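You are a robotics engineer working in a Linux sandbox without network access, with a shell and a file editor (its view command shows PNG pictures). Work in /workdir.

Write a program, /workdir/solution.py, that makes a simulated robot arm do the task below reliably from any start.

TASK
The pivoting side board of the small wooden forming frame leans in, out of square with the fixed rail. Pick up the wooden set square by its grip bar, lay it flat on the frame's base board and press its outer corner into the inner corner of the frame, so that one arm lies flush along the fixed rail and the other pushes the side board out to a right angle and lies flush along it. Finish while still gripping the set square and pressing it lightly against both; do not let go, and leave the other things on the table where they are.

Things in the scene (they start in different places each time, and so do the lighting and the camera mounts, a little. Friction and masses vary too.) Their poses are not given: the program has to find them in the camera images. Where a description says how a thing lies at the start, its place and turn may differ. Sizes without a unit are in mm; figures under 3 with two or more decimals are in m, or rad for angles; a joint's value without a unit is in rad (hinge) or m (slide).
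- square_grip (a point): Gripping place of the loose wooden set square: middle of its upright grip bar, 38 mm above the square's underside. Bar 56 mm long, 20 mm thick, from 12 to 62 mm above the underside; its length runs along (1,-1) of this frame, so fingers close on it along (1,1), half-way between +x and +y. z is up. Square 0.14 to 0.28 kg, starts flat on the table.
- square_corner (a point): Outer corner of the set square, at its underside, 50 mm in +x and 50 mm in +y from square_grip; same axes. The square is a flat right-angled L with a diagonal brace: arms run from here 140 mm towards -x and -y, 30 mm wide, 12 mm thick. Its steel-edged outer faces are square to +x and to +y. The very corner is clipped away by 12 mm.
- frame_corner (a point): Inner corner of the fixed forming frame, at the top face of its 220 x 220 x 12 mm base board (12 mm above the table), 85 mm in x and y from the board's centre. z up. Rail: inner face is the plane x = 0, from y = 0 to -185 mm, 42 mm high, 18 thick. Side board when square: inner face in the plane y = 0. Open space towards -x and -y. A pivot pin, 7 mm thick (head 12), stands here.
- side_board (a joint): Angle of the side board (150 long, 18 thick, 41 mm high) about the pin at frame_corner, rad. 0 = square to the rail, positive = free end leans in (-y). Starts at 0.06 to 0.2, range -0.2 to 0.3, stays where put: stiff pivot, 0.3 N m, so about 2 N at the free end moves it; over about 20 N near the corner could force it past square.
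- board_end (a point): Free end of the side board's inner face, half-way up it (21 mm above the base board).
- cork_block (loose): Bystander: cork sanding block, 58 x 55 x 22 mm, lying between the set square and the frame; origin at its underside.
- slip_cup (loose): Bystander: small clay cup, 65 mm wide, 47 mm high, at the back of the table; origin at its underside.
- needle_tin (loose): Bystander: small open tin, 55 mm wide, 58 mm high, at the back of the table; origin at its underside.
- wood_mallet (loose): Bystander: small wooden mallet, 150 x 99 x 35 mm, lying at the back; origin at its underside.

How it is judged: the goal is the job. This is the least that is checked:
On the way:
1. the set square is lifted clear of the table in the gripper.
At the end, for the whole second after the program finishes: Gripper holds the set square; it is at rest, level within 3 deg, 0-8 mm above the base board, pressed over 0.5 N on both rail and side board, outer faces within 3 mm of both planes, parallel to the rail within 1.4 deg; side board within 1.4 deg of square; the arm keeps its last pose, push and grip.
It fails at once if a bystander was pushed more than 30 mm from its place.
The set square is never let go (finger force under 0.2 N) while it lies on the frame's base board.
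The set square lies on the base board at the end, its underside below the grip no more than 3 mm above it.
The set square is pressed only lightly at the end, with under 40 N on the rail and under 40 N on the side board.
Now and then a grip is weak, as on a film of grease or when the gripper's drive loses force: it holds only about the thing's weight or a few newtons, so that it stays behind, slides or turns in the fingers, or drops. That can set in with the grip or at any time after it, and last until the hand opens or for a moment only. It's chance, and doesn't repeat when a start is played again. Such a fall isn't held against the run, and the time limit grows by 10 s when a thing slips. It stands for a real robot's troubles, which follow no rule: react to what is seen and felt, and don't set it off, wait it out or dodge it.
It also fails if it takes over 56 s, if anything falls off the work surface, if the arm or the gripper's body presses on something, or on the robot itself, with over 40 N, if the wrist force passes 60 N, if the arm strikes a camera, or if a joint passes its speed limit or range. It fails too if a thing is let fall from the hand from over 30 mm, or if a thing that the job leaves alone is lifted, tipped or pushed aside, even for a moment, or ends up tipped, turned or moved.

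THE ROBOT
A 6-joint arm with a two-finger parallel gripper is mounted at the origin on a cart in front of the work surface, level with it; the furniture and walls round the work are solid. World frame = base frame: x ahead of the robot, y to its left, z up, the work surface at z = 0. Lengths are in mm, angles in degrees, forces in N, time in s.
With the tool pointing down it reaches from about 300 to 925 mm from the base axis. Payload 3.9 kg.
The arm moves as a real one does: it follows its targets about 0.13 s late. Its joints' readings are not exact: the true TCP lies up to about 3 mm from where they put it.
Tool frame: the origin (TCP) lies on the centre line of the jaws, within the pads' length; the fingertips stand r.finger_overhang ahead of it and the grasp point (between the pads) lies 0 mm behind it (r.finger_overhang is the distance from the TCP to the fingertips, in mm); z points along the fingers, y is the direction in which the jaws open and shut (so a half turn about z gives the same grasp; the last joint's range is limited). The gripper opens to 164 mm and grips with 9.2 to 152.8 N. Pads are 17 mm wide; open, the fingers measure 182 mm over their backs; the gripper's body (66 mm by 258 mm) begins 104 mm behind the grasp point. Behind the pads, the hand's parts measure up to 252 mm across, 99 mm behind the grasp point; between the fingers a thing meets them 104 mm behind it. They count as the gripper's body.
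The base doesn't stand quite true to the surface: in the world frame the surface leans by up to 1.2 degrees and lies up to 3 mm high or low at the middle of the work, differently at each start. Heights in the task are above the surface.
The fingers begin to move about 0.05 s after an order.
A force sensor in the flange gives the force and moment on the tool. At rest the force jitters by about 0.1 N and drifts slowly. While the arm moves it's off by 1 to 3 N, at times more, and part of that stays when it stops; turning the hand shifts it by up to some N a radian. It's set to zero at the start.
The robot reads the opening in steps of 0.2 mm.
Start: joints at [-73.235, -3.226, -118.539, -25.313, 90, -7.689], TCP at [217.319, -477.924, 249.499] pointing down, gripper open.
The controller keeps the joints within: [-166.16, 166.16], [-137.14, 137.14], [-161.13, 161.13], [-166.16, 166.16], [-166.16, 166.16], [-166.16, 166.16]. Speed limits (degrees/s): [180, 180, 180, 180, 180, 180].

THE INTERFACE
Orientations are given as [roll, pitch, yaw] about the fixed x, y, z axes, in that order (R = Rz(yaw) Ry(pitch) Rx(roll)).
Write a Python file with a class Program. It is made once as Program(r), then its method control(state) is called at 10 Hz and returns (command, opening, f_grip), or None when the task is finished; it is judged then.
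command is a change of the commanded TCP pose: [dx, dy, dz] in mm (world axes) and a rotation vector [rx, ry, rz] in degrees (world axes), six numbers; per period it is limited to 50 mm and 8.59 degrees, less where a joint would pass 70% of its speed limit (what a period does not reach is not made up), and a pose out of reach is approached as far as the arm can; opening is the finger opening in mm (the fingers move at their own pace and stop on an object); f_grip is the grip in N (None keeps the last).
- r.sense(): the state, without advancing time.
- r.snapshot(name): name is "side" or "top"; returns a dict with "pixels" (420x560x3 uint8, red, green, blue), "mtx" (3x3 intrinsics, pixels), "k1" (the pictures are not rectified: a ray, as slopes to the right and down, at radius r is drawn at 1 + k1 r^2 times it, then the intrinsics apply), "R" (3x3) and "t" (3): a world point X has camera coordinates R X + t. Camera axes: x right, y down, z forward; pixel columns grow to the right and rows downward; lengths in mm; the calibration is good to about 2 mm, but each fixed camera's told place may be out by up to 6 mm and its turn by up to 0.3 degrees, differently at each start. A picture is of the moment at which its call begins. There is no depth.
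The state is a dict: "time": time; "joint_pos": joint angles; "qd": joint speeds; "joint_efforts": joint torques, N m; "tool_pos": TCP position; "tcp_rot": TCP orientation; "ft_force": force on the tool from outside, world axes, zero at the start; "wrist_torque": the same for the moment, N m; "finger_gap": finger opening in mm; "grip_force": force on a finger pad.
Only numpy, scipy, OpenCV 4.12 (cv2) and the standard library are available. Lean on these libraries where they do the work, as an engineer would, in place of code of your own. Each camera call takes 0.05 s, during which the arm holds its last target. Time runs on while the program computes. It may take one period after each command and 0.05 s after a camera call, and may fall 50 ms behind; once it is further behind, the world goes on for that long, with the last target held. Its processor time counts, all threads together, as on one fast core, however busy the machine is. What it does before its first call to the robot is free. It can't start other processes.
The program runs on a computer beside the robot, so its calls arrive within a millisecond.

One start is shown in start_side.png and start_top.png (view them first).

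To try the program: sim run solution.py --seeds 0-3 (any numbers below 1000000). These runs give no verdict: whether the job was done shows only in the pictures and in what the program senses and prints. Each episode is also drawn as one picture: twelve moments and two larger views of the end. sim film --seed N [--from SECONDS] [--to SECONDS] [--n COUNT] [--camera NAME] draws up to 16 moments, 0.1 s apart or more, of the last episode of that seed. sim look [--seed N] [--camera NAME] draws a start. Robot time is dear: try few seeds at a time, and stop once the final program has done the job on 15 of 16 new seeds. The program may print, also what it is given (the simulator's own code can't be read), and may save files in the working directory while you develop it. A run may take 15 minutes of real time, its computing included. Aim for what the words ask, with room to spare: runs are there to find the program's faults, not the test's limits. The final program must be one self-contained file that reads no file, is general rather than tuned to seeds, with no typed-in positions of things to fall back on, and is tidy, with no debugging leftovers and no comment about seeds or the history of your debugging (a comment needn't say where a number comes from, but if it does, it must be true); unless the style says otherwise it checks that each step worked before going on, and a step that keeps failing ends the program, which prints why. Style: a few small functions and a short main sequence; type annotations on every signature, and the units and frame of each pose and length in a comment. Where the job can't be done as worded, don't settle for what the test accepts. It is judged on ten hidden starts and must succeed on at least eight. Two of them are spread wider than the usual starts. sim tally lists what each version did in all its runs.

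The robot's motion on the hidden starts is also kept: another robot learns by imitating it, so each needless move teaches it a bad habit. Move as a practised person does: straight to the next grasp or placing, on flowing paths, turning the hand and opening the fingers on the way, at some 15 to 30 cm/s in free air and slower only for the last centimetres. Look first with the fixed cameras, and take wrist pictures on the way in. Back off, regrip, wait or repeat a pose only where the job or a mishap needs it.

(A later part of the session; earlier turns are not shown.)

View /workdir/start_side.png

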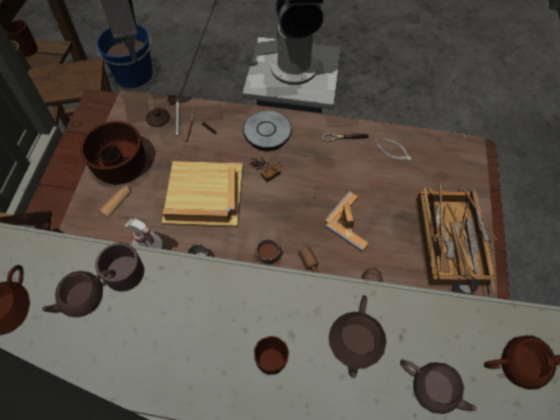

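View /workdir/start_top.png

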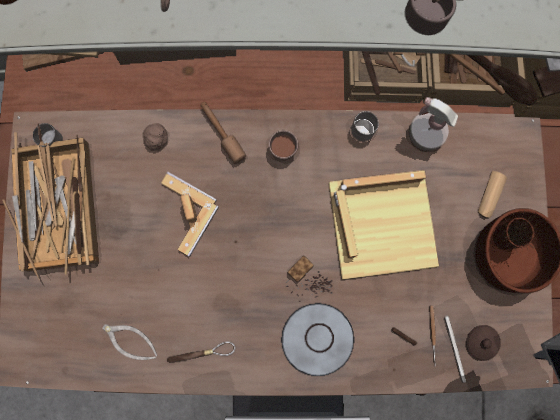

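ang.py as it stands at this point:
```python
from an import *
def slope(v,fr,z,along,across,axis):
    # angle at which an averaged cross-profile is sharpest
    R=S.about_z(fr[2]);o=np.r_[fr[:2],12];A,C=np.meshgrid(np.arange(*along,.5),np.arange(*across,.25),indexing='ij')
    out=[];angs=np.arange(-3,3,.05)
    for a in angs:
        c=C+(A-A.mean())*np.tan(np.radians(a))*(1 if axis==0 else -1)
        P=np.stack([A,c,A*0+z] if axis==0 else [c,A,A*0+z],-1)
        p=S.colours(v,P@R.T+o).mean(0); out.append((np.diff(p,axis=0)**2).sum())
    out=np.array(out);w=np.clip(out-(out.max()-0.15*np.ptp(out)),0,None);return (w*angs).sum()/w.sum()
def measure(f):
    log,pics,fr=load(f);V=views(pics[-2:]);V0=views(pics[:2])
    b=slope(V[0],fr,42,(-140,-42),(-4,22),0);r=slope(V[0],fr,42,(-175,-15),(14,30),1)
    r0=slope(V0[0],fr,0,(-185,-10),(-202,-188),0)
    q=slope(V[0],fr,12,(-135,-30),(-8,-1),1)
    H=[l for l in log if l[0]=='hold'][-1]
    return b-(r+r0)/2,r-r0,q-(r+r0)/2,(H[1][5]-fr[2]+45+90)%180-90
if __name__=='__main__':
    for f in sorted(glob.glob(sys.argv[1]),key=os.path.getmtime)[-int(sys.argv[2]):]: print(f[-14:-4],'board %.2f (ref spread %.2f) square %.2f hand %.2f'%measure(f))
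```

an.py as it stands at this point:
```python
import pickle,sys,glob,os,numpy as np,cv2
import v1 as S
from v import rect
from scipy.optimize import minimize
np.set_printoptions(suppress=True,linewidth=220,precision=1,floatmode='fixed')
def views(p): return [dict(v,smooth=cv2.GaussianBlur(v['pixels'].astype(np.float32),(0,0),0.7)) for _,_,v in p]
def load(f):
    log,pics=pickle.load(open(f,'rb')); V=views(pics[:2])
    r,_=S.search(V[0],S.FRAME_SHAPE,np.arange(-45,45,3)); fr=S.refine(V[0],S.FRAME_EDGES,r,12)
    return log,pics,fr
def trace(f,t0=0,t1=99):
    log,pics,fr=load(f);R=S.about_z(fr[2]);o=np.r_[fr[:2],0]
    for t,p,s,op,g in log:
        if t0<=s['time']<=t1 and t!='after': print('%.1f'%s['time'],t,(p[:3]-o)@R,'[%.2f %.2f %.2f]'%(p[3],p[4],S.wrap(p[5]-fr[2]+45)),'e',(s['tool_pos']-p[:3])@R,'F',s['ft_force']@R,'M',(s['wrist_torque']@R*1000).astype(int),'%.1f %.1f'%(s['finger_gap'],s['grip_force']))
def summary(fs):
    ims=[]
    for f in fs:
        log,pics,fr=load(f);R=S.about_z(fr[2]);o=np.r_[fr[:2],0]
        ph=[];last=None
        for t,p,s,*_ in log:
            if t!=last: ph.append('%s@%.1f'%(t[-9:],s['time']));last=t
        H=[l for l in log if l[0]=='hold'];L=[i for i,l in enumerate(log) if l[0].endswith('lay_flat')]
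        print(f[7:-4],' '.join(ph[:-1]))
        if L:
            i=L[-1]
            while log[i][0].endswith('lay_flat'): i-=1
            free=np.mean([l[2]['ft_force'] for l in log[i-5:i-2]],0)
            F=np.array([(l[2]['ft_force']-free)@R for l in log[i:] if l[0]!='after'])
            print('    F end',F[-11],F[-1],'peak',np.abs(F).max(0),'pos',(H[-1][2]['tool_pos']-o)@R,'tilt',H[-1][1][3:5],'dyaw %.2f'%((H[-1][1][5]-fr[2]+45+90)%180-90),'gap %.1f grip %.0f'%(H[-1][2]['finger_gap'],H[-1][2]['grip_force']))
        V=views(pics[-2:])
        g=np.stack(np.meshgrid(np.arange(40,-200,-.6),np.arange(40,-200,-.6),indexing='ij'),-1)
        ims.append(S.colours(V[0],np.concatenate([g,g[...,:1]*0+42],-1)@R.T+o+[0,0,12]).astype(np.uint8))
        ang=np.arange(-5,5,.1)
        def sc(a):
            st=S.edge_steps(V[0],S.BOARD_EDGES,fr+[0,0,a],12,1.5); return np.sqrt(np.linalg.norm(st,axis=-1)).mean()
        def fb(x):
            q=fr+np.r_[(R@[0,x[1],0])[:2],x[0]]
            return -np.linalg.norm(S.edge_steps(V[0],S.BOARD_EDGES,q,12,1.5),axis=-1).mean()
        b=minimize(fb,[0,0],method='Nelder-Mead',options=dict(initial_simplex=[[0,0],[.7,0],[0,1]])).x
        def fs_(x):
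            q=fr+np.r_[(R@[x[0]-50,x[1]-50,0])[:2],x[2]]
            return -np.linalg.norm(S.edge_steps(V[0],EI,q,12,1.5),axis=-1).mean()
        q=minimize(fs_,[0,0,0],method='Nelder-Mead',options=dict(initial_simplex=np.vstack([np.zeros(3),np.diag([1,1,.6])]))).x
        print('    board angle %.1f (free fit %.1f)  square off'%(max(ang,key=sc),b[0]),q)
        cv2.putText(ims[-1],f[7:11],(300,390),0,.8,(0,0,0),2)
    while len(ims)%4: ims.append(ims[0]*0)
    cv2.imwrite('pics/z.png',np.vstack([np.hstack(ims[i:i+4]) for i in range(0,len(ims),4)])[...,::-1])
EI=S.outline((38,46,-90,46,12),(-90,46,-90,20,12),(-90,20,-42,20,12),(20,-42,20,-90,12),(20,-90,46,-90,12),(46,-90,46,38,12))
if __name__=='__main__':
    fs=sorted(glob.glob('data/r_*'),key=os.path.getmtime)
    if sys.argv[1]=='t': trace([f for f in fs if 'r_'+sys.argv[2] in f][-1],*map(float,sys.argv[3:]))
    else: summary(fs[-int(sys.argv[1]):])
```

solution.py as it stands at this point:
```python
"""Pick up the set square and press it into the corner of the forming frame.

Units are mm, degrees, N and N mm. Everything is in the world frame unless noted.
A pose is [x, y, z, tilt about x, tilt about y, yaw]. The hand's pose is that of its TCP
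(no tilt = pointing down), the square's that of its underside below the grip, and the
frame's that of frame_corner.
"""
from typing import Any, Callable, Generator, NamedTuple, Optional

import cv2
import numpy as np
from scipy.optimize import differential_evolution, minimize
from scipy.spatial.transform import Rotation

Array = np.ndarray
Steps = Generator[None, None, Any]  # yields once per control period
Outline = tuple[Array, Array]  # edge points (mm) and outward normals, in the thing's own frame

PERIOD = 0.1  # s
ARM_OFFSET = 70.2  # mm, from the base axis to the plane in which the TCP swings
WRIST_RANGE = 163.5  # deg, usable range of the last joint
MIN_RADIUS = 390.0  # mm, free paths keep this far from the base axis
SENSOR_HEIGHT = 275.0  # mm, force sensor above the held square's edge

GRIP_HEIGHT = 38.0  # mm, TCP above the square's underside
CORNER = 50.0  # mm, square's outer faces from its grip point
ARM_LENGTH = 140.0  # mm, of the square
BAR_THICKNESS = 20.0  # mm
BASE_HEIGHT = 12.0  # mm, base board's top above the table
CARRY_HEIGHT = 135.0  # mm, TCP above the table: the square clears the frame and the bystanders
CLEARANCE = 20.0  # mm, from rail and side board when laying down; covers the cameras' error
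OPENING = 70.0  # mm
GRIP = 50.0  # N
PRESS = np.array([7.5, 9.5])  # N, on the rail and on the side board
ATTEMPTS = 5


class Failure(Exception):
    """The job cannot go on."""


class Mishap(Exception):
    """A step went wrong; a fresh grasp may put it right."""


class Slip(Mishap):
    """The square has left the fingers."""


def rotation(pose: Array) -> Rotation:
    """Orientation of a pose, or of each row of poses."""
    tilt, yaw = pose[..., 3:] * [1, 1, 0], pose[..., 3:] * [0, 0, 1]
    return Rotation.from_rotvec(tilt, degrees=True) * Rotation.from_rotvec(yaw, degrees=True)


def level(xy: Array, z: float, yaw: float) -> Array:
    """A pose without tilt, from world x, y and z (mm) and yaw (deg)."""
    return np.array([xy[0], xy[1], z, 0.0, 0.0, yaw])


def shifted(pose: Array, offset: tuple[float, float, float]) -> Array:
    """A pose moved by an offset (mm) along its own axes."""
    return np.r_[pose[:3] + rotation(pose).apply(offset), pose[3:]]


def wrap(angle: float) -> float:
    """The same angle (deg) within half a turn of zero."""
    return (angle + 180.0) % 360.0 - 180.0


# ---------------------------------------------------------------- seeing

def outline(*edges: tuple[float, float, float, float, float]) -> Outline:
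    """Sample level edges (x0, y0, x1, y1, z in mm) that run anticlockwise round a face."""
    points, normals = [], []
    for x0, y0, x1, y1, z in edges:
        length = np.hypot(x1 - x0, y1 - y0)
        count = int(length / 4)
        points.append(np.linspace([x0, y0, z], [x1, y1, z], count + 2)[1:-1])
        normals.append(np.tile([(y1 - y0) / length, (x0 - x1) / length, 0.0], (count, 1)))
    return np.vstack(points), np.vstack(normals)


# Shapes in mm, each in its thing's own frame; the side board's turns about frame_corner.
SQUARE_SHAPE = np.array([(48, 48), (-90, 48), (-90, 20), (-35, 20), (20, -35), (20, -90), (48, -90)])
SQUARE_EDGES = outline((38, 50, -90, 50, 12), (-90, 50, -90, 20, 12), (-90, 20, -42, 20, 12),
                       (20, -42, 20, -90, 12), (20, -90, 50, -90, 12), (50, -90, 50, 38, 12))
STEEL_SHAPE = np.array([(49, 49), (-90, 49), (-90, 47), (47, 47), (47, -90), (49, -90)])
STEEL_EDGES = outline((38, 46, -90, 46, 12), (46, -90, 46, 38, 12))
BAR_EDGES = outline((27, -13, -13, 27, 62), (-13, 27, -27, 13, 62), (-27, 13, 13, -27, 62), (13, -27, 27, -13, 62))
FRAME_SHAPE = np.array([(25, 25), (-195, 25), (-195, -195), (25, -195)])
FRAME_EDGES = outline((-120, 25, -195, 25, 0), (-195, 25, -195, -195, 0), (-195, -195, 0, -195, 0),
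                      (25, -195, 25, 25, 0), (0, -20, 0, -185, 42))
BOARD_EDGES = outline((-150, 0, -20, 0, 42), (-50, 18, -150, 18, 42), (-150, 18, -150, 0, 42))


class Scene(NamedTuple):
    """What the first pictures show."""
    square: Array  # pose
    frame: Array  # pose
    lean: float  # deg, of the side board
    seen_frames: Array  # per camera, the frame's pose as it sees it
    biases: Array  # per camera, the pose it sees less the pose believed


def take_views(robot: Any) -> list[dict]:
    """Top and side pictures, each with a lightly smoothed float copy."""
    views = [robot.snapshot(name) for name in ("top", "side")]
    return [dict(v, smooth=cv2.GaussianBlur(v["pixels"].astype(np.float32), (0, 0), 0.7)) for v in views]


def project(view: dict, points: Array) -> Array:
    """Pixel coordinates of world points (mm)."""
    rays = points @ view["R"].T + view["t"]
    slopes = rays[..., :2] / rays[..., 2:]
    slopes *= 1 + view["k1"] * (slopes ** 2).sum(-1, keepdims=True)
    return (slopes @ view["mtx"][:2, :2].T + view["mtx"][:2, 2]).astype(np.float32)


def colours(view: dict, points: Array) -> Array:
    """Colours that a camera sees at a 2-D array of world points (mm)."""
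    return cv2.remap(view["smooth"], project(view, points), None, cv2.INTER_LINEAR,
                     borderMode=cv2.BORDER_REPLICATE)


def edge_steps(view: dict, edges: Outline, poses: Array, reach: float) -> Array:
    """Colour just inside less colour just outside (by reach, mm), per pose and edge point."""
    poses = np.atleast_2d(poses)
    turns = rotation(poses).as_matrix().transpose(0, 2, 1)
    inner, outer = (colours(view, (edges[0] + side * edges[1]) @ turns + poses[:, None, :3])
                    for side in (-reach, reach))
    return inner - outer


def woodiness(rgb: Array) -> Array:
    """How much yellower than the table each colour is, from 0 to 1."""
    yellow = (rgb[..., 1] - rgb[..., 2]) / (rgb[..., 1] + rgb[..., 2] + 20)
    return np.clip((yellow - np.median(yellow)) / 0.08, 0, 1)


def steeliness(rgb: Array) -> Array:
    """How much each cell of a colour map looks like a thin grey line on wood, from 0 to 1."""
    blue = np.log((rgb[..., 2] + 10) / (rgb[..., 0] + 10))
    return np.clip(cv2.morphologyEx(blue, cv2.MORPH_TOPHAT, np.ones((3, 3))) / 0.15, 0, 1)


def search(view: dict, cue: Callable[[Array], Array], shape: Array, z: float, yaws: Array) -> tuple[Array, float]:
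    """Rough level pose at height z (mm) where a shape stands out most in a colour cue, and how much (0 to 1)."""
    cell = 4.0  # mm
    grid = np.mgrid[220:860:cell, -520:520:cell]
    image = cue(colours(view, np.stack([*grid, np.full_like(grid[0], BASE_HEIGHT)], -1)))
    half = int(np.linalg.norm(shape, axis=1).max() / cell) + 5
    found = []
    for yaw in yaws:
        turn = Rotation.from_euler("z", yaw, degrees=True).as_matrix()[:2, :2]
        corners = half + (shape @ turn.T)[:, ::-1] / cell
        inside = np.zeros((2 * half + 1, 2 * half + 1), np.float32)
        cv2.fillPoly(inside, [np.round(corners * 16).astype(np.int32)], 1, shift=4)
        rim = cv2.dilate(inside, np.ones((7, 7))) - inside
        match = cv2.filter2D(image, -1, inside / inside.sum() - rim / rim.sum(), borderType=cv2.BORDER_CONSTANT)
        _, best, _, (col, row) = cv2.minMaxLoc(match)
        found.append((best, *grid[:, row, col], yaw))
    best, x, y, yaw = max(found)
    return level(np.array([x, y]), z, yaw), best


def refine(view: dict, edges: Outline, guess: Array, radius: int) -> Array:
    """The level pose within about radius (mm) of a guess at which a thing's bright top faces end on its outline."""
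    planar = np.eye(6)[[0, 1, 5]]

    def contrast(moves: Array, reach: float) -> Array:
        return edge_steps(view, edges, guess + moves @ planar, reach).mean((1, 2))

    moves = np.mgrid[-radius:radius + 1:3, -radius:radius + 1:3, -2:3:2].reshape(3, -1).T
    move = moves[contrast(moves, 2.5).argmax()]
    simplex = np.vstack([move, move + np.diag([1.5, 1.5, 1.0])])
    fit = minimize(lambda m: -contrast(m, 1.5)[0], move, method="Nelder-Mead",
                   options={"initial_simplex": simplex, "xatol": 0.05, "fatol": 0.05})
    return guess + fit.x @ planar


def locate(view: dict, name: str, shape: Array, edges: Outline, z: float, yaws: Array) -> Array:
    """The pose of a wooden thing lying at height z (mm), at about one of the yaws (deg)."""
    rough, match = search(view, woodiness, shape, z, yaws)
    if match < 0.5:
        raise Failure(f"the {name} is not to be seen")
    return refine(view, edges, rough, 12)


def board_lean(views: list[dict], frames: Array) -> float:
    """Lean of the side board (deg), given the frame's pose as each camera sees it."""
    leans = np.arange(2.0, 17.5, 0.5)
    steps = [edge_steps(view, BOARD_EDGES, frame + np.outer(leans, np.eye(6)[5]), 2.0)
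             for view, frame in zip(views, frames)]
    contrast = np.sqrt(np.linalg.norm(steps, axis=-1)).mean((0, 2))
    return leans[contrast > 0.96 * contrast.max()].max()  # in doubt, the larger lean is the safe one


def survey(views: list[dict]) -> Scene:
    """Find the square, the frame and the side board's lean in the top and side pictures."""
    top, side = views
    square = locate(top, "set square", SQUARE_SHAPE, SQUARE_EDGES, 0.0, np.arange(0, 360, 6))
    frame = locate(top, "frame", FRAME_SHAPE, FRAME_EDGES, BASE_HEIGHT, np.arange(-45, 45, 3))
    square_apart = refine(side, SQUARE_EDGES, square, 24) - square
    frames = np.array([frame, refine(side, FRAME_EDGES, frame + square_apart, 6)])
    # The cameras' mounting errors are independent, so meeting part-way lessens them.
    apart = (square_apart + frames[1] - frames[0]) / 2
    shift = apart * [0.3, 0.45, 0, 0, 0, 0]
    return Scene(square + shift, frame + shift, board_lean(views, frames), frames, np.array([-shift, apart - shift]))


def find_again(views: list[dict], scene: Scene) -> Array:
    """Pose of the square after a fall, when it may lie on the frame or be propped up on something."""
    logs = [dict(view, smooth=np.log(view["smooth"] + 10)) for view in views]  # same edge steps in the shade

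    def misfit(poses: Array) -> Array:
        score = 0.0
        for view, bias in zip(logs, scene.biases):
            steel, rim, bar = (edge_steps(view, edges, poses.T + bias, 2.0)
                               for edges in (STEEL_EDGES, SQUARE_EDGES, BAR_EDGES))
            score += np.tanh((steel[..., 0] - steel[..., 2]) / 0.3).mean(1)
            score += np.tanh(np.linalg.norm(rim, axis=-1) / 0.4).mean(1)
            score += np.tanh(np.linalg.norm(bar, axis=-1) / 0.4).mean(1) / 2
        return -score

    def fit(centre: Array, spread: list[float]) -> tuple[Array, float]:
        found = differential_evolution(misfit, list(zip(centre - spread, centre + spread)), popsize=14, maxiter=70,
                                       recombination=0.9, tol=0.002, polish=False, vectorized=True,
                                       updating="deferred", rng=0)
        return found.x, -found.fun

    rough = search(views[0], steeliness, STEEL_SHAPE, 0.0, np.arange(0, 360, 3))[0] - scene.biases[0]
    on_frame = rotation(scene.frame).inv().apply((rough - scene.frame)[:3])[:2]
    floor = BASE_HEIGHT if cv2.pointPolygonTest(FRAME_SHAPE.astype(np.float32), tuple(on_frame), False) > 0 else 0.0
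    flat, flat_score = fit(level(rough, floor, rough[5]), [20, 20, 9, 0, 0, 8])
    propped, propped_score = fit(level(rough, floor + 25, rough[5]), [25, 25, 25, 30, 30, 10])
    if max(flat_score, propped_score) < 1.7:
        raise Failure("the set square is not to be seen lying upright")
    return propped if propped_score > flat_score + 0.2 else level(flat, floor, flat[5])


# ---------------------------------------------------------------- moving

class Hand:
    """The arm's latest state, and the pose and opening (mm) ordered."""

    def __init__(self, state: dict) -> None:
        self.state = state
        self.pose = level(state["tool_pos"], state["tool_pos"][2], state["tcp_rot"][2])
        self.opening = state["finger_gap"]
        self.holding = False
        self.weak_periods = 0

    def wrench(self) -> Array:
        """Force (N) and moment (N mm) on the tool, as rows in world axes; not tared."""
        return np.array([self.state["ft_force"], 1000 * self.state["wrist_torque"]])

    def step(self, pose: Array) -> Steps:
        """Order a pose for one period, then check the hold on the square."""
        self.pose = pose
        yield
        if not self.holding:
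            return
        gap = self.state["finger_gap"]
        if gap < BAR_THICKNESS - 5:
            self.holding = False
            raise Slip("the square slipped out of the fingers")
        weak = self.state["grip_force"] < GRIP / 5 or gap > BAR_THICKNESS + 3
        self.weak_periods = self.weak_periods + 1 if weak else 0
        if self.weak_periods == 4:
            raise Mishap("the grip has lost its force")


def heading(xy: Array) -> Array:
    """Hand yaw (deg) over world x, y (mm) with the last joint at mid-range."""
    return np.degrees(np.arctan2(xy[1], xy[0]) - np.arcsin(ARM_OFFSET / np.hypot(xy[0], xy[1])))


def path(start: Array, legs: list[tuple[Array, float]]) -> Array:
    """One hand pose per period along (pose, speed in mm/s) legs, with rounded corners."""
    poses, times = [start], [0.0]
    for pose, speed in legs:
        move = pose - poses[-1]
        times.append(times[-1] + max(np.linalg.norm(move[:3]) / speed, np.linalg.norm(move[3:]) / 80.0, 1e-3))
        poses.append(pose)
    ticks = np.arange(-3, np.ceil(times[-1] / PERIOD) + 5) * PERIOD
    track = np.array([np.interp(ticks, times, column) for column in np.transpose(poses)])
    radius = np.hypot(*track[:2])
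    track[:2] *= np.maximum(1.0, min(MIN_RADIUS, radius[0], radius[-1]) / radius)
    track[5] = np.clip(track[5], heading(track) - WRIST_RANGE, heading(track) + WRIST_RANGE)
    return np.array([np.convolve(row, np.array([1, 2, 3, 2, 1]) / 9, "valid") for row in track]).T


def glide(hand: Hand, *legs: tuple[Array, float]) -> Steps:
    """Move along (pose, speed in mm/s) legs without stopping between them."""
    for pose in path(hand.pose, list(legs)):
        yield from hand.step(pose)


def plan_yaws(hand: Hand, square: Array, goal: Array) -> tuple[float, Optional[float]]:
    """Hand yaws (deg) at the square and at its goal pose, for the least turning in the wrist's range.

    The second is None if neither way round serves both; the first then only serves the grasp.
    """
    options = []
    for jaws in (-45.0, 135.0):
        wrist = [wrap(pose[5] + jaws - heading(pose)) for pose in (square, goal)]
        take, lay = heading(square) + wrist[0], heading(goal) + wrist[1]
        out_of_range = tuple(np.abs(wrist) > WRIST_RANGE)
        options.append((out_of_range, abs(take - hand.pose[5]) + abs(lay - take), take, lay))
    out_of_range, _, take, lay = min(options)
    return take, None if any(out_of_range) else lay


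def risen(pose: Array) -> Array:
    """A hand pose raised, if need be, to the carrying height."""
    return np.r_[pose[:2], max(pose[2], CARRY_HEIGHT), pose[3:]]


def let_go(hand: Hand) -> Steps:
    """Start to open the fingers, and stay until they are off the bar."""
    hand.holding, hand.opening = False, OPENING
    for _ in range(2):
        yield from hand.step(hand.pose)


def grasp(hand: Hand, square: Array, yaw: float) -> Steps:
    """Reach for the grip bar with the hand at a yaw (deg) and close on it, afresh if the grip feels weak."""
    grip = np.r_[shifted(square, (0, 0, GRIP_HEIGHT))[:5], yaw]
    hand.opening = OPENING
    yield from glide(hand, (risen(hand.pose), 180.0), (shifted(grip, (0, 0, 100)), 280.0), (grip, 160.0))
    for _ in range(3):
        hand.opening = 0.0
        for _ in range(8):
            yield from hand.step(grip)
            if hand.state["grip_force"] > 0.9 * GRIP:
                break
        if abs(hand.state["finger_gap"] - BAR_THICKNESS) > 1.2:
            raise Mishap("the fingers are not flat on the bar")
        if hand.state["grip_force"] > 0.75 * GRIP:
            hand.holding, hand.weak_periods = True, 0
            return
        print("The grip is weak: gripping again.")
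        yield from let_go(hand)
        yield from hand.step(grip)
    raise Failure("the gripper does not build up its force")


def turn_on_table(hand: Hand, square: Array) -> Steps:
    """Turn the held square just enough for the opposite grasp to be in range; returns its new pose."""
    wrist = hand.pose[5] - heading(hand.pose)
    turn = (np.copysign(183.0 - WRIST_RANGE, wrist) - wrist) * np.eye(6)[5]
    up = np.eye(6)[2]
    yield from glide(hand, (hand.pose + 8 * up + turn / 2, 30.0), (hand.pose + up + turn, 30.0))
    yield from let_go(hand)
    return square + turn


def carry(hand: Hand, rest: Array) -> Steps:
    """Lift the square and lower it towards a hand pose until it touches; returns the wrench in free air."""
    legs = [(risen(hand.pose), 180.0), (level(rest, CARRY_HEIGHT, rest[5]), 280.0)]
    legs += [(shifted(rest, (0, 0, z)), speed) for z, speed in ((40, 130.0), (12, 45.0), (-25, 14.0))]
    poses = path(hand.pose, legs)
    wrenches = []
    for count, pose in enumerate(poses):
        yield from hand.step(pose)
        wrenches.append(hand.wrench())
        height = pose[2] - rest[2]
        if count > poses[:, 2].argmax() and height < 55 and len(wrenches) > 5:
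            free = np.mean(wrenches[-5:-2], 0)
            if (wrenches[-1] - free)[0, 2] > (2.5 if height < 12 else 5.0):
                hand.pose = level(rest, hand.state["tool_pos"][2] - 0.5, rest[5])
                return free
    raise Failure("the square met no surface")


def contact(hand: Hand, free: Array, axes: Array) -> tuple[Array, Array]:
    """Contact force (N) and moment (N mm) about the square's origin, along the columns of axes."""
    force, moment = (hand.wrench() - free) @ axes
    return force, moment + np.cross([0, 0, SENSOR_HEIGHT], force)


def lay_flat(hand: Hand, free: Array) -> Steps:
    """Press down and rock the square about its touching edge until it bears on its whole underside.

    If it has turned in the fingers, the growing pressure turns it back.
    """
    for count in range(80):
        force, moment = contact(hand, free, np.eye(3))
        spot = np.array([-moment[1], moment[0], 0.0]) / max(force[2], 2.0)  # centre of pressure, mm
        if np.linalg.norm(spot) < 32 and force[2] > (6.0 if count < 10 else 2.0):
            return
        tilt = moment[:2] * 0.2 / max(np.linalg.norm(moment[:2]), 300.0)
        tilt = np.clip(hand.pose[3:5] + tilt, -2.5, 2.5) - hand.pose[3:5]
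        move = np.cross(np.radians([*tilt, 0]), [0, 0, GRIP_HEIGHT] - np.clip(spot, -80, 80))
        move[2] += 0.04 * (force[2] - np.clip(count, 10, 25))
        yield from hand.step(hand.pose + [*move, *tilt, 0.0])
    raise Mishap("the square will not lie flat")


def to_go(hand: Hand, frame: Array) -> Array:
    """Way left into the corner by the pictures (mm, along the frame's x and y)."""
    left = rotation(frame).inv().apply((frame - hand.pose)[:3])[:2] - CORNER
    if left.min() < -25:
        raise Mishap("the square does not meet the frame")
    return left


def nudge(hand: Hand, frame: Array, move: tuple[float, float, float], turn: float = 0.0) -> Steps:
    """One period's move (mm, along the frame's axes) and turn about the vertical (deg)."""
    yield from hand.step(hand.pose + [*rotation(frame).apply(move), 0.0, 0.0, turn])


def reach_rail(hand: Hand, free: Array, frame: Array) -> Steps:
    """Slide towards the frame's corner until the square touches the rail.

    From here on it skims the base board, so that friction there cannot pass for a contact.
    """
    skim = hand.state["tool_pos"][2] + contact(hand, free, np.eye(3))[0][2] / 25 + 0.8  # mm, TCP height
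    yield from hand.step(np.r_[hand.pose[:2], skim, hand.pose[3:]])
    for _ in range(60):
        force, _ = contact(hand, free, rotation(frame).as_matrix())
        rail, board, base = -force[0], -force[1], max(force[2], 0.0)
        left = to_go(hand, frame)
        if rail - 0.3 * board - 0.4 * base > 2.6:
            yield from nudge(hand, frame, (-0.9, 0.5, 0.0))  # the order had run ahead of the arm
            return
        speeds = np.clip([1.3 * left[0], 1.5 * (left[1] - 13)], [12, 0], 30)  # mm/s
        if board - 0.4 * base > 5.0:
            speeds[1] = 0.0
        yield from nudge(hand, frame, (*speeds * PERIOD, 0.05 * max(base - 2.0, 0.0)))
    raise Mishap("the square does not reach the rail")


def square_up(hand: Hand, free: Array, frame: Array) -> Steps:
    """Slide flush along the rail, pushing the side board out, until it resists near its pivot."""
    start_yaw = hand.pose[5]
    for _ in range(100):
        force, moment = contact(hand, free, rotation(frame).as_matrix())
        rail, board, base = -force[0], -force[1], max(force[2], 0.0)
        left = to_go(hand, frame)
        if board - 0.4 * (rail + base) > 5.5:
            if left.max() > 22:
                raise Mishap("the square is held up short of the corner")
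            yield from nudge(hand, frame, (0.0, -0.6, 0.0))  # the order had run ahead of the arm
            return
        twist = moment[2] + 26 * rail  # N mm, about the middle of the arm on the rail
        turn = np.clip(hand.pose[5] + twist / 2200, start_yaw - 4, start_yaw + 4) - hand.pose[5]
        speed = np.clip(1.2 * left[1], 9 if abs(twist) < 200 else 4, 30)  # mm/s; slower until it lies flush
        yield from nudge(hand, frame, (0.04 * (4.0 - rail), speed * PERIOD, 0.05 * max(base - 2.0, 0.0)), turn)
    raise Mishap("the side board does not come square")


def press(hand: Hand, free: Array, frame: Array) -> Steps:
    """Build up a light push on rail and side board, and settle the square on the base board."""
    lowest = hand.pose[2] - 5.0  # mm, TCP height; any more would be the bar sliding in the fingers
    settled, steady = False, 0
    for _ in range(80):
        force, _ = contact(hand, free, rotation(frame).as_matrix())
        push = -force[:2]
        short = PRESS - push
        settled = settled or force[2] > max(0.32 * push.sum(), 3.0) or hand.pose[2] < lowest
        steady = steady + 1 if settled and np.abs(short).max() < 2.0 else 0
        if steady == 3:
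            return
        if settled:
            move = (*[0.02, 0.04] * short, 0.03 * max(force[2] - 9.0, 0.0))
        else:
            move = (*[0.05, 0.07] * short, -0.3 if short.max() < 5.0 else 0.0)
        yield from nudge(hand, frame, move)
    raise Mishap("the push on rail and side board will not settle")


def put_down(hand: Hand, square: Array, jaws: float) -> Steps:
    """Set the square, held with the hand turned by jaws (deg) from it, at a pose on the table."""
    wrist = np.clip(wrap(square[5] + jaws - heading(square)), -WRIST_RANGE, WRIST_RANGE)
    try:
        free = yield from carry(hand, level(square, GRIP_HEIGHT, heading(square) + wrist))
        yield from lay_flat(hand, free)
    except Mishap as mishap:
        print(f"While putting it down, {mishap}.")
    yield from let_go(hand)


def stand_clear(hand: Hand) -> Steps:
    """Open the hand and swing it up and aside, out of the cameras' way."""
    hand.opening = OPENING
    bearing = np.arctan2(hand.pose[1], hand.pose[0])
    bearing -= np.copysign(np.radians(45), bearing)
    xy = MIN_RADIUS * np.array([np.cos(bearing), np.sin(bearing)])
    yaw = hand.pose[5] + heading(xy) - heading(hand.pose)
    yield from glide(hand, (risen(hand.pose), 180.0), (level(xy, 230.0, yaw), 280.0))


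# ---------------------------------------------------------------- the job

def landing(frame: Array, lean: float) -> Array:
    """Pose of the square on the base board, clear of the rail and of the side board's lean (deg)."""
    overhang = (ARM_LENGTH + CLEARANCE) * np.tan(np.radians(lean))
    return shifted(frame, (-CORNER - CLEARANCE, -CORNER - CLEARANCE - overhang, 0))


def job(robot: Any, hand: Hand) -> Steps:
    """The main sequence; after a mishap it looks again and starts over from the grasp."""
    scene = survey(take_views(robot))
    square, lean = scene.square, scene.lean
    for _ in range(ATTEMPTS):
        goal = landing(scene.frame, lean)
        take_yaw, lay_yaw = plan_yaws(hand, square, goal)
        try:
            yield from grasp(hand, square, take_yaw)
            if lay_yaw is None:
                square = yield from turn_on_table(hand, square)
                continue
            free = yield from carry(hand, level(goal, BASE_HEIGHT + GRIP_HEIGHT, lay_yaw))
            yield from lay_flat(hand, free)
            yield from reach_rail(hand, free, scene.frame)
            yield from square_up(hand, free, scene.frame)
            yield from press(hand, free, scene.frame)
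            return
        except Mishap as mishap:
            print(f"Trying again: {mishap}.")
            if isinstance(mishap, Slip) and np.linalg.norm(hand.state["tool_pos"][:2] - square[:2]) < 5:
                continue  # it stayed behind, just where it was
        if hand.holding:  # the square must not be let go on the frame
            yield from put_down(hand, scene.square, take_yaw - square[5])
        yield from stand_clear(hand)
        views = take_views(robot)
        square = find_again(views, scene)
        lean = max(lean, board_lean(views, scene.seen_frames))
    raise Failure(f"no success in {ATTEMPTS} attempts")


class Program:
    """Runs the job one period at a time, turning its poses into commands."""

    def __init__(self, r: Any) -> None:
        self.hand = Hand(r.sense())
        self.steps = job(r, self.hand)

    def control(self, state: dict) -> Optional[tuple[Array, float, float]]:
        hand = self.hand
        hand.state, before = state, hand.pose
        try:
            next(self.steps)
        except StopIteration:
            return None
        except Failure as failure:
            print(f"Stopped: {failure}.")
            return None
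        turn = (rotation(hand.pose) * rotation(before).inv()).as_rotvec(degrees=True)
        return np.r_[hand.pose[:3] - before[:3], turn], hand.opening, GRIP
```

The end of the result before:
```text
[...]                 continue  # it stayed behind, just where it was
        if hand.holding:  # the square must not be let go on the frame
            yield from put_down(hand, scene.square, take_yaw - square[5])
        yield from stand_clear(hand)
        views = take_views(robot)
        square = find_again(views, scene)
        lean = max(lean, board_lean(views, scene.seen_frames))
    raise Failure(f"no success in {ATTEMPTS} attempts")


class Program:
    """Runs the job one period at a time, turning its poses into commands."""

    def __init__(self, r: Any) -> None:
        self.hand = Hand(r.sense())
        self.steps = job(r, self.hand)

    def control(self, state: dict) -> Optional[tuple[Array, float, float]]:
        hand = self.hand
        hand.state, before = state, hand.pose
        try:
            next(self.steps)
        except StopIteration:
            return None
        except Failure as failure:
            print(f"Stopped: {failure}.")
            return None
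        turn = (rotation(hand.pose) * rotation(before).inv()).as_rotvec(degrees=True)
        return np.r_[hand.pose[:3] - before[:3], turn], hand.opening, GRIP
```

```bash
cd /workdir; sed -i 's/(-25, 14.0)/(-30, 14.0)/' solution.py
sed -i "s/L=\[i for i,l in enumerate(log) if l\[0\].endswith('lay_flat')\]/L=[i for i,l in enumerate(log) if l[0]=='carry']/; s/while log\[i\]\[0\].endswith('lay_flat'): i-=1/pass/; /print('    board angle/d" an.py
cat > inj.txt <<'E'
_grasp=grasp
def grasp(hand,square,yaw):
    square=square.copy()
    if not hasattr(hand,'once'):
        hand.once=1
        if MODE=='low': square[2]+=24
        if MODE=='turned':
            a=np.radians(square[5]+45); square[3:5]=14*np.array([np.cos(a),np.sin(a)]); square[:3]+=[0,0,38]-rotation(square).apply([0,0,38])
    yield from _grasp(hand,square,yaw)
def INJECT(s,st,c):
    if s.tag().endswith('carry'): s.inj['n']=s.inj.get('n',0)+1
    n=s.inj.get('n',0)
    if MODE=='behind' and 1<=n<=4: return c[0],24,c[2]
    return c
def FAKE(s,st):
    n=s.inj.get('n',0)
    if MODE=='behind' and 1<=n<=4: return dict(st,finger_gap=19.7,grip_force=50.)
    if MODE=='behind' and n==5 and 'x' not in s.inj: s.inj['x']=1; return dict(st,finger_gap=9.7)
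    if MODE=='drive':
        if st['finger_gap']<21 and 'a' not in s.inj: s.inj['b']=1; return dict(st,grip_force=13.)
        if 'b' in s.inj: s.inj['a']=1
        if n>=12 and 'c' not in s.inj:
            if st['finger_gap']>25: s.inj['c']=1
            return dict(st,grip_force=3.)
    return st
E
i=40; for m in low turned behind drive; do (cat solution.py wrap.txt inj.txt; echo "MODE='$m'") > dev_$m.py; sim run dev_$m.py --seeds $i > log_$m 2>&1; i=$((i+1)); done; grep -v -e drawn -e "1 run" log_*; python3 an.py 4; python3 ang.py 'data/r_*' 4; rm dev_* log_*
```

View /workdir/pics/z.png

```text
log_behind:seed 42: ran (19.32 s, 0.28 s of it while the program computed)
log_behind:  peaks (forces smoothed over 0.04 s; joint_speed as a share of its limit): {'wrist_N': 21.54, 'joint_speed': 0.37}
log_behind:  printed:
log_behind:    Trying again: the square slipped out of the fingers.
log_behind:    done at 15.2 6347_18297
log_drive:seed 43: ran (29.17 s, 0.82 s of it while the program computed)
log_drive:  peaks (forces smoothed over 0.04 s; joint_speed as a share of its limit): {'wrist_N': 25.63, 'joint_speed': 0.37}
log_drive:  printed:
log_drive:    The grip is weak: gripping again.
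log_drive:    Trying again: the grip has lost its force.
log_drive:    done at 25.1 7818_18321
log_low:seed 40: ran (17.92 s, 0.28 s of it while the program computed)
log_low:  peaks (forces smoothed over 0.04 s; joint_speed as a share of its limit): {'wrist_N': 43.9, 'joint_speed': 0.45}
log_low:  printed:
log_low:    done at 13.8 8855_18228
log_turned:seed 41: ran (49.59 s, 0.74 s of it while the program computed)
log_turned:  peaks (forces smoothed over 0.04 s; joint_speed as a share of its limit): {'wrist_N': 30.03, 'joint_speed': 0.35}
log_turned:  printed:
log_turned:    Trying again: the square will not lie flat.
log_turned:    While putting it down, the square will not lie flat.
log_turned:    done at 45.5 9646_18253
8855_18228 asp/grasp@0.1 carry@4.6 each_rail@7.2 ail/nudge@7.3 _up/nudge@9.8 ess/nudge@11.5 hold@13.8
    F end [ -8.5 -10.5   6.4] [ -8.1 -10.5   6.3] peak [11.3 10.8 38.2] pos [-37.4 -45.3  78.0] tilt [0.0 0.0] dyaw 0.12 gap 19.5 grip 50
9646_18253 asp/grasp@0.1 carry@3.8 lay_flat@7.4 own/carry@15.4 /lay_flat@19.4 wn/let_go@27.4 and_clear@27.6 asp/grasp@30.3 carry@34.1 lay_flat@39.0 each_rail@39.5 ail/nudge@39.6 _up/nudge@42.0 ess/nudge@43.5 hold@45.5
    F end [ -8.7 -10.3   5.4] [ -8.4 -10.3   5.3] peak [13.2 11.0  7.7] pos [-41.0 -55.5  43.0] tilt [-0.5  0.2] dyaw -0.12 gap 19.7 grip 50
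6347_18297 asp/grasp@0.1 carry@3.3 asp/grasp@3.8 carry@5.6 lay_flat@9.8 each_rail@10.5 ail/nudge@10.6 _up/nudge@12.0 ess/nudge@14.2 hold@15.2
    F end [-7.5 -9.1  3.2] [-7.8 -9.8  3.9] peak [13.2 16.6 12.6] pos [-53.1 -45.8  57.8] tilt [1.2 0.5] dyaw 0.18 gap 19.7 grip 50
7818_18321 asp/grasp@0.1 sp/let_go@4.0 asp/grasp@4.2 carry@4.7 own/carry@6.2 /lay_flat@9.2 wn/let_go@9.3 and_clear@9.5 asp/grasp@12.0 carry@15.8 lay_flat@19.7 each_rail@20.1 ail/nudge@20.2 _up/nudge@21.9 ess/nudge@23.5 hold@25.1
    F end [-7.6 -8.9  4.9] [-7.7 -9.3  4.6] peak [21.4 10.1 13.5] pos [-48.7 -52.4  49.2] tilt [-0.7 -0.0] dyaw -0.44 gap 19.7 grip 50
8855_18228 board 0.03 (ref spread 0.08) square 0.05 hand 0.12
9646_18253 board 0.02 (ref spread 0.12) square -0.03 hand -0.12
6347_18297 board 0.04 (ref spread -0.01) square -0.39 hand 0.18
7818_18321 board -0.19 (ref spread -0.02) square -1.93 hand -0.44
```

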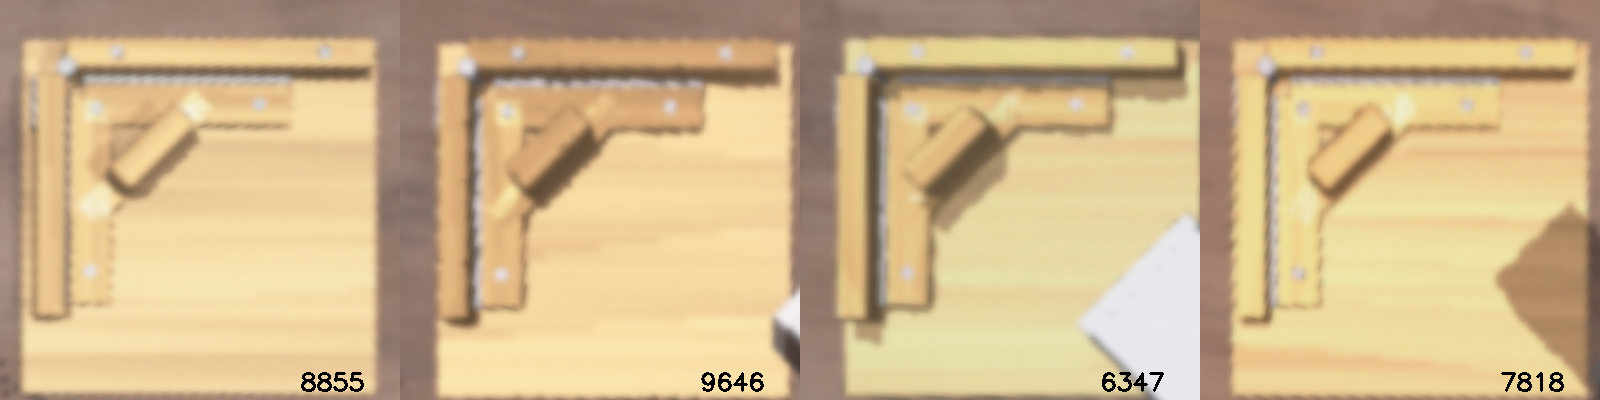

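```bash
cd /workdir; python3 an.py t 9646 6.8 15.5 | cut -c1-150 | awk 'NR<22||NR%4==0'; python3 an.py t 7818 21.3 22.6| cut -c1-150;  python3 an.py t 8855 6.8 7.8| cut -c1-150
```

```text
6.8 carry [-71.3 -97.7  79.5] [0.00 0.00 179.97] e [ 0.3 -0.8 15.2] F [ 1.5 -1.1 -2.6] M [-17 -59  27] 19.7 49.8
6.9 carry [-71.3 -97.7  75.0] [0.00 0.00 179.97] e [ 0.2 -0.7 12.1] F [ 1.6 -0.8 -1.9] M [-13 -46  12] 19.7 49.8
7.0 carry [-71.3 -97.7  70.5] [0.00 0.00 179.97] e [ 0.2 -0.6 10.9] F [ 2.0 -0.9 -2.8] M [-21 -63  17] 19.7 49.8
7.1 carry [-71.3 -97.7  66.4] [0.00 0.00 179.97] e [ 0.2 -0.5 10.2] F [ 1.9 -0.4 -1.9] M [-13 -67   9] 19.7 49.8
7.2 carry [-71.3 -97.7  63.1] [0.00 0.00 179.97] e [ 0.2 -0.5  9.1] F [ 1.6 -0.8 -2.3] M [ -2 -55   5] 19.7 49.8
7.3 carry [-71.3 -97.7  60.7] [0.00 0.00 179.97] e [ 0.1 -0.4  7.2] F [ 1.5 -0.8 -1.8] M [-35 -52  15] 19.7 49.8
7.4 lay_flat [-71.2 -97.8  64.1] [0.08 0.18 179.97] e [ 0.5 -0.4  0.9] F [ 1.7 -3.4  5.1] M [-367  549  201] 19.7 49.8
7.5 lay_flat [-71.1 -97.8  63.7] [0.17 0.36 179.97] e [ 0.9 -0.3  0.0] F [ 3.3 -3.3  5.7] M [-203  278   91] 19.7 49.9
7.6 lay_flat [-71.0 -97.9  63.3] [0.23 0.55 179.97] e [0.1 0.3 0.4] F [ 3.9 -2.0  5.2] M [-20   0  28] 19.7 49.9
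7.7 lay_flat [-70.8 -98.0  62.8] [0.33 0.73 179.97] e [-0.3  0.6  0.8] F [ 3.9 -2.2  4.2] M [ 12 -67   8] 19.7 49.9
7.8 lay_flat [-70.7 -98.1  62.3] [0.41 0.91 179.97] e [-0.4  0.6  1.2] F [ 3.7 -1.3  2.7] M [ 115 -122  -20] 19.7 49.9
7.9 lay_flat [-70.6 -98.1  61.7] [0.50 1.09 179.97] e [-0.5  0.5  1.7] F [ 3.1 -0.8  1.5] M [255 -37 -47] 19.7 49.9
8.0 lay_flat [-70.5 -98.2  61.2] [0.60 1.26 179.97] e [-0.4  0.4  1.8] F [ 2.7 -0.2  1.6] M [371  26 -82] 19.7 49.9
8.1 lay_flat [-70.4 -98.3  60.7] [0.65 1.46 179.97] e [-0.3  0.2  1.8] F [2.3 0.6 2.4] M [490 142 -94] 19.7 49.9
8.2 lay_flat [-70.3 -98.4  60.2] [0.74 1.64 179.97] e [-0.2  0.1  1.7] F [2.5 0.2 3.2] M [ 552  223 -111] 19.7 49.9
8.3 lay_flat [-70.2 -98.4  59.7] [0.81 1.82 179.97] e [-0.1  0.0  1.7] F [2.5 0.4 3.2] M [ 621  261 -124] 19.7 49.9
8.4 lay_flat [-70.1 -98.5  59.3] [0.91 2.00 179.97] e [-0.1 -0.0  1.6] F [2.0 0.6 4.2] M [ 645  282 -134] 19.7 49.9
8.5 lay_flat [-70.0 -98.6  58.8] [0.98 2.19 179.97] e [ 0.0 -0.1  1.6] F [2.5 0.7 4.8] M [ 657  265 -145] 19.7 49.9
8.6 lay_flat [-69.8 -98.6  58.4] [1.03 2.38 179.97] e [ 0.0 -0.2  1.7] F [3.4 0.6 5.5] M [ 683  215 -153] 19.7 49.9
8.7 lay_flat [-69.8 -98.7  57.9] [1.12 2.50 179.97] e [ 0.1 -0.2  1.7] F [3.3 0.1 5.5] M [ 683  188 -164] 19.7 49.9
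8.8 lay_flat [-69.8 -98.7  57.7] [1.16 2.50 179.97] e [ 0.3 -0.2  1.6] F [2.9 0.5 5.8] M [575 320 -60] 19.7 49.9
9.1 lay_flat [-69.8 -98.8  56.8] [1.29 2.50 179.97] e [ 0.4 -0.8  1.5] F [ 5.1 -0.8  7.2] M [ 250 -196  -83] 19.7 50.0
9.5 lay_flat [-69.8 -99.0  54.9] [1.50 2.50 179.97] e [ 1.0 -0.8  2.3] F [ 2.5 -1.2  6.3] M [145 554  66] 19.7 50.0
9.9 lay_flat [-69.8 -99.1  52.5] [1.70 2.50 179.97] e [ 1.6 -1.3  3.0] F [ 4.4 -1.9  6.9] M [-104   46   45] 19.7 50.0
10.3 lay_flat [-69.9 -99.3  49.8] [1.98 2.50 179.97] e [ 1.6 -1.2  3.1] F [ 4.1 -2.3  6.9] M [-69  41  34] 19.7 50.0
10.7 lay_flat [-69.9 -99.4  47.0] [2.24 2.50 179.97] e [ 1.5 -1.2  3.0] F [ 3.7 -2.2  6.3] M [-103   58   52] 19.7 50.0
11.1 lay_flat [-69.9 -99.6  44.2] [2.50 2.50 179.97] e [ 1.5 -1.2  3.0] F [ 4.0 -2.6  6.0] M [-116   40   46] 19.7 50.0
11.5 lay_flat [-69.9 -99.6  41.7] [2.50 2.50 179.97] e [ 1.7 -1.4  3.1] F [ 4.8 -2.5  7.3] M [-240   -6   59] 19.7 50.0
11.9 lay_flat [-69.9 -99.5  41.7] [2.27 2.50 179.97] e [ 2.0 -1.4  2.4] F [-9.5  0.5 28.5] M [ -81 4424  -47] 19.7 50.4
12.3 lay_flat [-69.9 -99.3  42.0] [2.06 2.50 179.97] e [ 1.9 -1.5  2.0] F [-1.4 -0.8 22.6] M [ -29 2255 -134] 19.7 50.2
12.7 lay_flat [-69.9 -99.3  41.5] [2.02 2.50 179.97] e [ 1.9 -1.5  2.5] F [ 0.7 -1.3 18.6] M [  23 1483  -95] 19.7 50.1
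13.1 lay_flat [-69.9 -99.3  41.5] [1.96 2.50 179.97] e [ 1.9 -1.6  2.5] F [-1.9 -1.1 23.9] M [ -11 2325 -103] 19.7 50.2
13.5 lay_flat [-69.9 -99.2  41.5] [1.93 2.50 179.97] e [ 1.9 -1.6  2.5] F [-1.6 -1.2 22.2] M [ -12 2183 -102] 19.7 50.1
13.9 lay_flat [-69.9 -99.2  41.4] [1.86 2.50 179.97] e [ 2.0 -1.7  2.6] F [-1.2 -1.2 21.2] M [-115 1859   76] 19.7 50.1
14.3 lay_flat [-69.9 -99.2  41.5] [1.91 2.50 179.97] e [ 2.0 -1.6  2.5] F [-3.7 -2.2 23.9] M [-104 2493   79] 19.7 50.1
14.7 lay_flat [-69.9 -99.3  41.7] [1.96 2.50 179.97] e [ 2.0 -1.6  2.3] F [-3.6 -1.9 23.9] M [-102 2501   88] 19.7 50.1
15.1 lay_flat [-69.9 -99.3  41.9] [2.03 2.50 179.97] e [ 2.0 -1.6  2.1] F [-3.6 -2.9 23.8] M [-365 2506   99] 19.7 50.1
21.4 reach_rail/nudge [-50.5 -68.3  50.6] [-0.74 -0.00 -0.16] e [-2.6 -2.3  0.5] F [-1.8  0.3 -1.5] M [ 34 -58  50] 19.7 49.9
21.5 reach_rail/nudge [-49.3 -67.6  50.6] [-0.74 -0.00 -0.16] e [-2.6 -2.0  0.4] F [-2.0  0.6 -1.7] M [ 26 -62  26] 19.7 49.9
21.6 reach_rail/nudge [-48.1 -67.1  50.6] [-0.74 -0.00 -0.16] e [-2.7 -2.1  0.4] F [-2.0 -0.9 -1.5] M [-393    6  185] 19.7 49.9
21.7 reach_rail/nudge [-46.9 -66.6  50.6] [-0.74 -0.00 -0.16] e [-2.7 -2.2  0.4] F [-2.9 -2.1 -0.6] M [-661  473   99] 19.7 49.9
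21.8 reach_rail/nudge [-47.8 -66.1  50.6] [-0.74 -0.00 -0.16] e [-1.2 -2.1 -0.1] F [-7.2 -2.8 -0.3] M [-837 1626 -295] 19.7 50.0
21.9 square_up/nudge [-47.9 -64.3  50.6] [-0.74 -0.00 -0.26] e [-0.8 -3.5 -0.6] F [-9.1 -3.2 -0.2] M [-985 2188 -399] 19.7 50.0
22.0 square_up/nudge [-48.0 -62.7  50.6] [-0.74 -0.00 -0.34] e [-0.8 -4.6 -0.6] F [-7.5 -3.5 -1.3] M [-1022  1723  -331] 19.7 50.0
22.1 square_up/nudge [-48.0 -61.3  50.6] [-0.74 -0.00 -0.38] e [-0.8 -4.7 -0.6] F [-6.6 -3.4 -1.7] M [-916 1411 -208] 19.7 49.9
22.2 square_up/nudge [-48.0 -60.1  50.6] [-0.74 -0.00 -0.38] e [-0.9 -4.3 -0.6] F [-5.1 -2.7 -1.6] M [-825 1020  -69] 19.7 49.9
22.3 square_up/nudge [-48.0 -59.0  50.6] [-0.74 -0.00 -0.36] e [-1.0 -3.9 -0.6] F [-4.7 -3.1 -1.6] M [-777  925  -40] 19.7 49.9
22.4 square_up/nudge [-48.0 -58.0  50.6] [-0.74 -0.00 -0.38] e [-0.8 -3.4 -0.4] F [-5.5 -2.8 -1.8] M [-873 1199 -125] 19.7 49.9
22.5 square_up/nudge [-48.0 -57.1  50.6] [-0.74 -0.00 -0.41] e [-0.8 -3.1 -0.3] F [-5.7 -2.6 -1.7] M [-906 1343 -170] 19.7 49.9
22.6 square_up/nudge [-48.0 -56.2  50.6] [-0.74 -0.00 -0.46] e [-0.7 -3.1 -0.2] F [-5.7 -2.7 -1.6] M [-914 1411 -188] 19.7 49.9
6.8 carry [-68.8 -94.6  83.6] [0.00 0.00 0.04] e [ 0.9  0.7 19.4] F [ 0.5 -1.0 -1.7] M [-28  21   1] 19.5 50.0
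6.9 carry [-68.8 -94.6  78.6] [0.00 0.00 0.04] e [ 0.8  0.4 15.3] F [-0.2 -0.2 -2.1] M [ 6 26  4] 19.5 50.0
7.0 carry [-68.8 -94.6  74.1] [0.00 0.00 0.04] e [ 0.7  0.2 12.5] F [ 0.1 -0.6 -1.8] M [ 5 29  9] 19.5 50.0
7.1 carry [-68.8 -94.6  69.7] [0.00 0.00 0.04] e [ 0.5  0.0 11.2] F [ 0.2 -0.6 -1.6] M [11 11 13] 19.5 50.0
7.2 reach_rail [-68.8 -94.6  80.6] [0.00 0.00 0.04] e [ 2.7 -0.6 -2.4] F [-10.1   2.9  37.4] M [ 797 3015   71] 19.5 50.2
7.3 reach_rail/nudge [-66.2 -91.6  81.6] [0.00 0.00 0.04] e [ 2.3 -4.1 -3.3] F [ 8.2 -0.5 19.7] M [ -313 -1563    89] 19.5 50.2
7.4 reach_rail/nudge [-64.0 -88.6  81.6] [0.00 0.00 0.04] e [-3.9 -6.1 -3.0] F [-0.7 -0.4 -0.5] M [-52 247  -1] 19.5 50.0
7.5 reach_rail/nudge [-62.0 -85.6  81.6] [0.00 0.00 0.04] e [-5.2 -7.1 -1.5] F [-0.0 -0.5 -1.8] M [-35  24   1] 19.5 50.0
7.6 reach_rail/nudge [-60.3 -82.6  81.6] [0.00 0.00 0.04] e [-4.4 -7.3 -0.0] F [-0.0 -0.1 -2.1] M [-10 -26  16] 19.5 50.0
7.7 reach_rail/nudge [-58.8 -79.6  81.6] [0.00 0.00 0.04] e [-3.6 -7.3  0.6] F [ 0.4 -0.2 -1.6] M [7 3 0] 19.5 50.0
```

```bash
cd /workdir; python3 - <<'E'
s=open('solution.py').read()
def rep(a,b):
    global s
    assert a in s,a
    s=s.replace(a,b)
rep("(12, 45.0)","(12, 38.0)")
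rep('''        if np.linalg.norm(spot) < 32 and force[2] > (6.0 if count < 10 else 2.0):
            return
        tilt = moment[:2] * 0.2 / max(np.linalg.norm(moment[:2]), 300.0)
        tilt = np.clip(hand.pose[3:5] + tilt, -2.5, 2.5) - hand.pose[3:5]
''','''        # The square's edges are at least 49 mm out; the harder the push, the surer the spot.
        inside = np.linalg.norm(spot) < (42 if force[2] > 18 else 32)
        if inside and force[2] > (6.0 if count < 10 else 2.0):  # a slippery grip can only push feebly
            return
        lean = hand.pose[3:5] + moment[:2] * 0.2 / max(np.linalg.norm(moment[:2]), 300.0)
        tilt = lean * MAX_TILT / max(np.linalg.norm(lean), MAX_TILT) - hand.pose[3:5]
''')
rep("OPENING = 70.0","MAX_TILT = 3.0  # deg, of the hand when levelling the square\nOPENING = 70.0")
open('solution.py','w').write(s)
E
python3 an.py t 7818 23.3 25.1| cut -c1-150
(cat solution.py wrap.txt inj.txt; echo "MODE='turned'") > dev.py; sim run dev.py --seeds 41,44 | grep -v drawn; python3 an.py 2; python3 ang.py 'data/r_*' 2
```

```text
23.4 square_up/nudge [-48.3 -50.5  50.6] [-0.74 -0.00 -0.44] e [-0.3 -1.9  0.2] F [-6.3 -7.0 -2.1] M [-1884  1408  -120] 19.7 49.9
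23.5 press/nudge [-48.2 -50.5  50.3] [-0.74 -0.00 -0.44] e [-0.5 -1.9  0.5] F [-6.4 -7.8 -1.3] M [-2168  1509  -115] 19.7 49.9
23.6 press/nudge [-48.1 -50.4  50.0] [-0.74 -0.00 -0.44] e [-0.6 -2.0  0.8] F [-7.2 -7.4  0.3] M [-2118  1697  -113] 19.7 49.9
23.7 press/nudge [-48.1 -50.2  49.7] [-0.74 -0.00 -0.44] e [-0.6 -2.2  0.9] F [-8.3 -6.7  1.4] M [-1987  1892  -127] 19.7 49.9
23.8 press/nudge [-48.0 -50.1  49.4] [-0.74 -0.00 -0.44] e [-0.6 -2.3  0.9] F [-8.0 -7.2  1.1] M [-2002  1815  -116] 19.7 49.9
23.9 press/nudge [-48.0 -50.0  49.1] [-0.74 -0.00 -0.44] e [-0.6 -2.3  0.9] F [-8.7 -7.6  1.6] M [-2196  1974  -110] 19.7 49.9
24.0 press/nudge [-48.0 -50.0  48.8] [-0.74 -0.00 -0.44] e [-0.6 -2.4  0.9] F [-9.1 -8.1  1.6] M [-2276  2111  -118] 19.7 49.9
24.1 press/nudge [-48.2 -49.9  48.5] [-0.74 -0.00 -0.44] e [-0.5 -2.4  0.9] F [-11.0  -8.6   3.3] M [-2373  2585  -129] 19.7 49.9
24.2 press/nudge [-48.3 -49.9  48.6] [-0.74 -0.00 -0.44] e [-0.3 -2.5  0.7] F [-18.1  -8.8   9.4] M [-2399  4377  -154] 19.7 49.9
24.3 press/nudge [-48.6 -50.0  48.7] [-0.74 -0.00 -0.44] e [-0.0 -2.5  0.5] F [-22.5  -9.1  11.9] M [-2415  5460  -183] 19.7 49.9
24.4 press/nudge [-48.9 -50.0  48.8] [-0.74 -0.00 -0.44] e [ 0.2 -2.4  0.4] F [-20.8  -9.0  11.2] M [-2409  5135  -181] 19.7 49.9
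24.5 press/nudge [-49.0 -50.0  48.8] [-0.74 -0.00 -0.44] e [ 0.4 -2.4  0.3] F [-18.2  -9.3   9.9] M [-2399  4406  -153] 19.7 49.9
24.6 press/nudge [-49.2 -50.0  48.9] [-0.74 -0.00 -0.44] e [ 0.5 -2.4  0.3] F [-15.5  -9.1   8.6] M [-2395  3727  -151] 19.7 49.9
24.7 press/nudge [-49.3 -50.0  48.9] [-0.74 -0.00 -0.44] e [ 0.6 -2.4  0.3] F [-13.8  -9.5   7.6] M [-2404  3205  -133] 19.7 49.9
24.8 press/nudge [-49.3 -50.0  48.9] [-0.74 -0.00 -0.44] e [ 0.7 -2.4  0.3] F [-11.3  -9.2   5.3] M [-2381  2536  -124] 19.7 49.9
24.9 press/nudge [-49.3 -50.0  48.9] [-0.74 -0.00 -0.44] e [ 0.6 -2.4  0.3] F [-10.1  -8.7   4.3] M [-2292  2200  -117] 19.7 49.9
25.0 press/nudge [-49.3 -50.0  48.9] [-0.74 -0.00 -0.44] e [ 0.7 -2.4  0.4] F [-8.9 -8.6  3.8] M [-2238  2000  -109] 19.7 49.9
25.1 hold [-49.3 -50.0  48.9] [-0.74 -0.00 -0.44] e [ 0.7 -2.4  0.3] F [-8.7 -8.3  3.6] M [-2216  1906  -113] 19.7 49.9
seed 41: ran (22.5 s, 0.25 s of it while the program computed)
  peaks (forces smoothed over 0.04 s; joint_speed as a share of its limit): {'wrist_N': 20.52, 'joint_speed': 0.34}
  printed:
    done at 18.4 9646_18389
seed 44: ran (22.32 s, 0.27 s of it while the program computed)
  peaks (forces smoothed over 0.04 s; joint_speed as a share of its limit): {'wrist_N': 24.5, 'joint_speed': 0.39}
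  printed:
    done at 18.2 8910_18390
2 run
9646_18389 asp/grasp@0.1 carry@3.8 lay_flat@7.5 each_rail@11.8 ail/nudge@11.9 _up/nudge@14.3 ess/nudge@15.6 hold@18.4
    F end [-8.8 -9.2  9.1] [-8.2 -9.3  8.4] peak [11.4  9.5 21.3] pos [-40.4 -56.7  43.9] tilt [1.3 2.7] dyaw -0.06 gap 19.7 grip 50
8910_18390 asp/grasp@0.1 carry@3.5 lay_flat@8.4 each_rail@12.4 ail/nudge@12.5 _up/nudge@13.5 ess/nudge@16.4 hold@18.2
    F end [-6.6 -8.9  4.2] [-6.7 -9.0  4.1] peak [19.2 12.3 22.6] pos [-55.2 -45.1  44.8] tilt [1.0 2.8] dyaw -0.76 gap 19.7 grip 50
9646_18389 board 0.06 (ref spread 0.12) square -0.05 hand -0.06
8910_18390 board -0.04 (ref spread 0.40) square -0.22 hand -0.76
```

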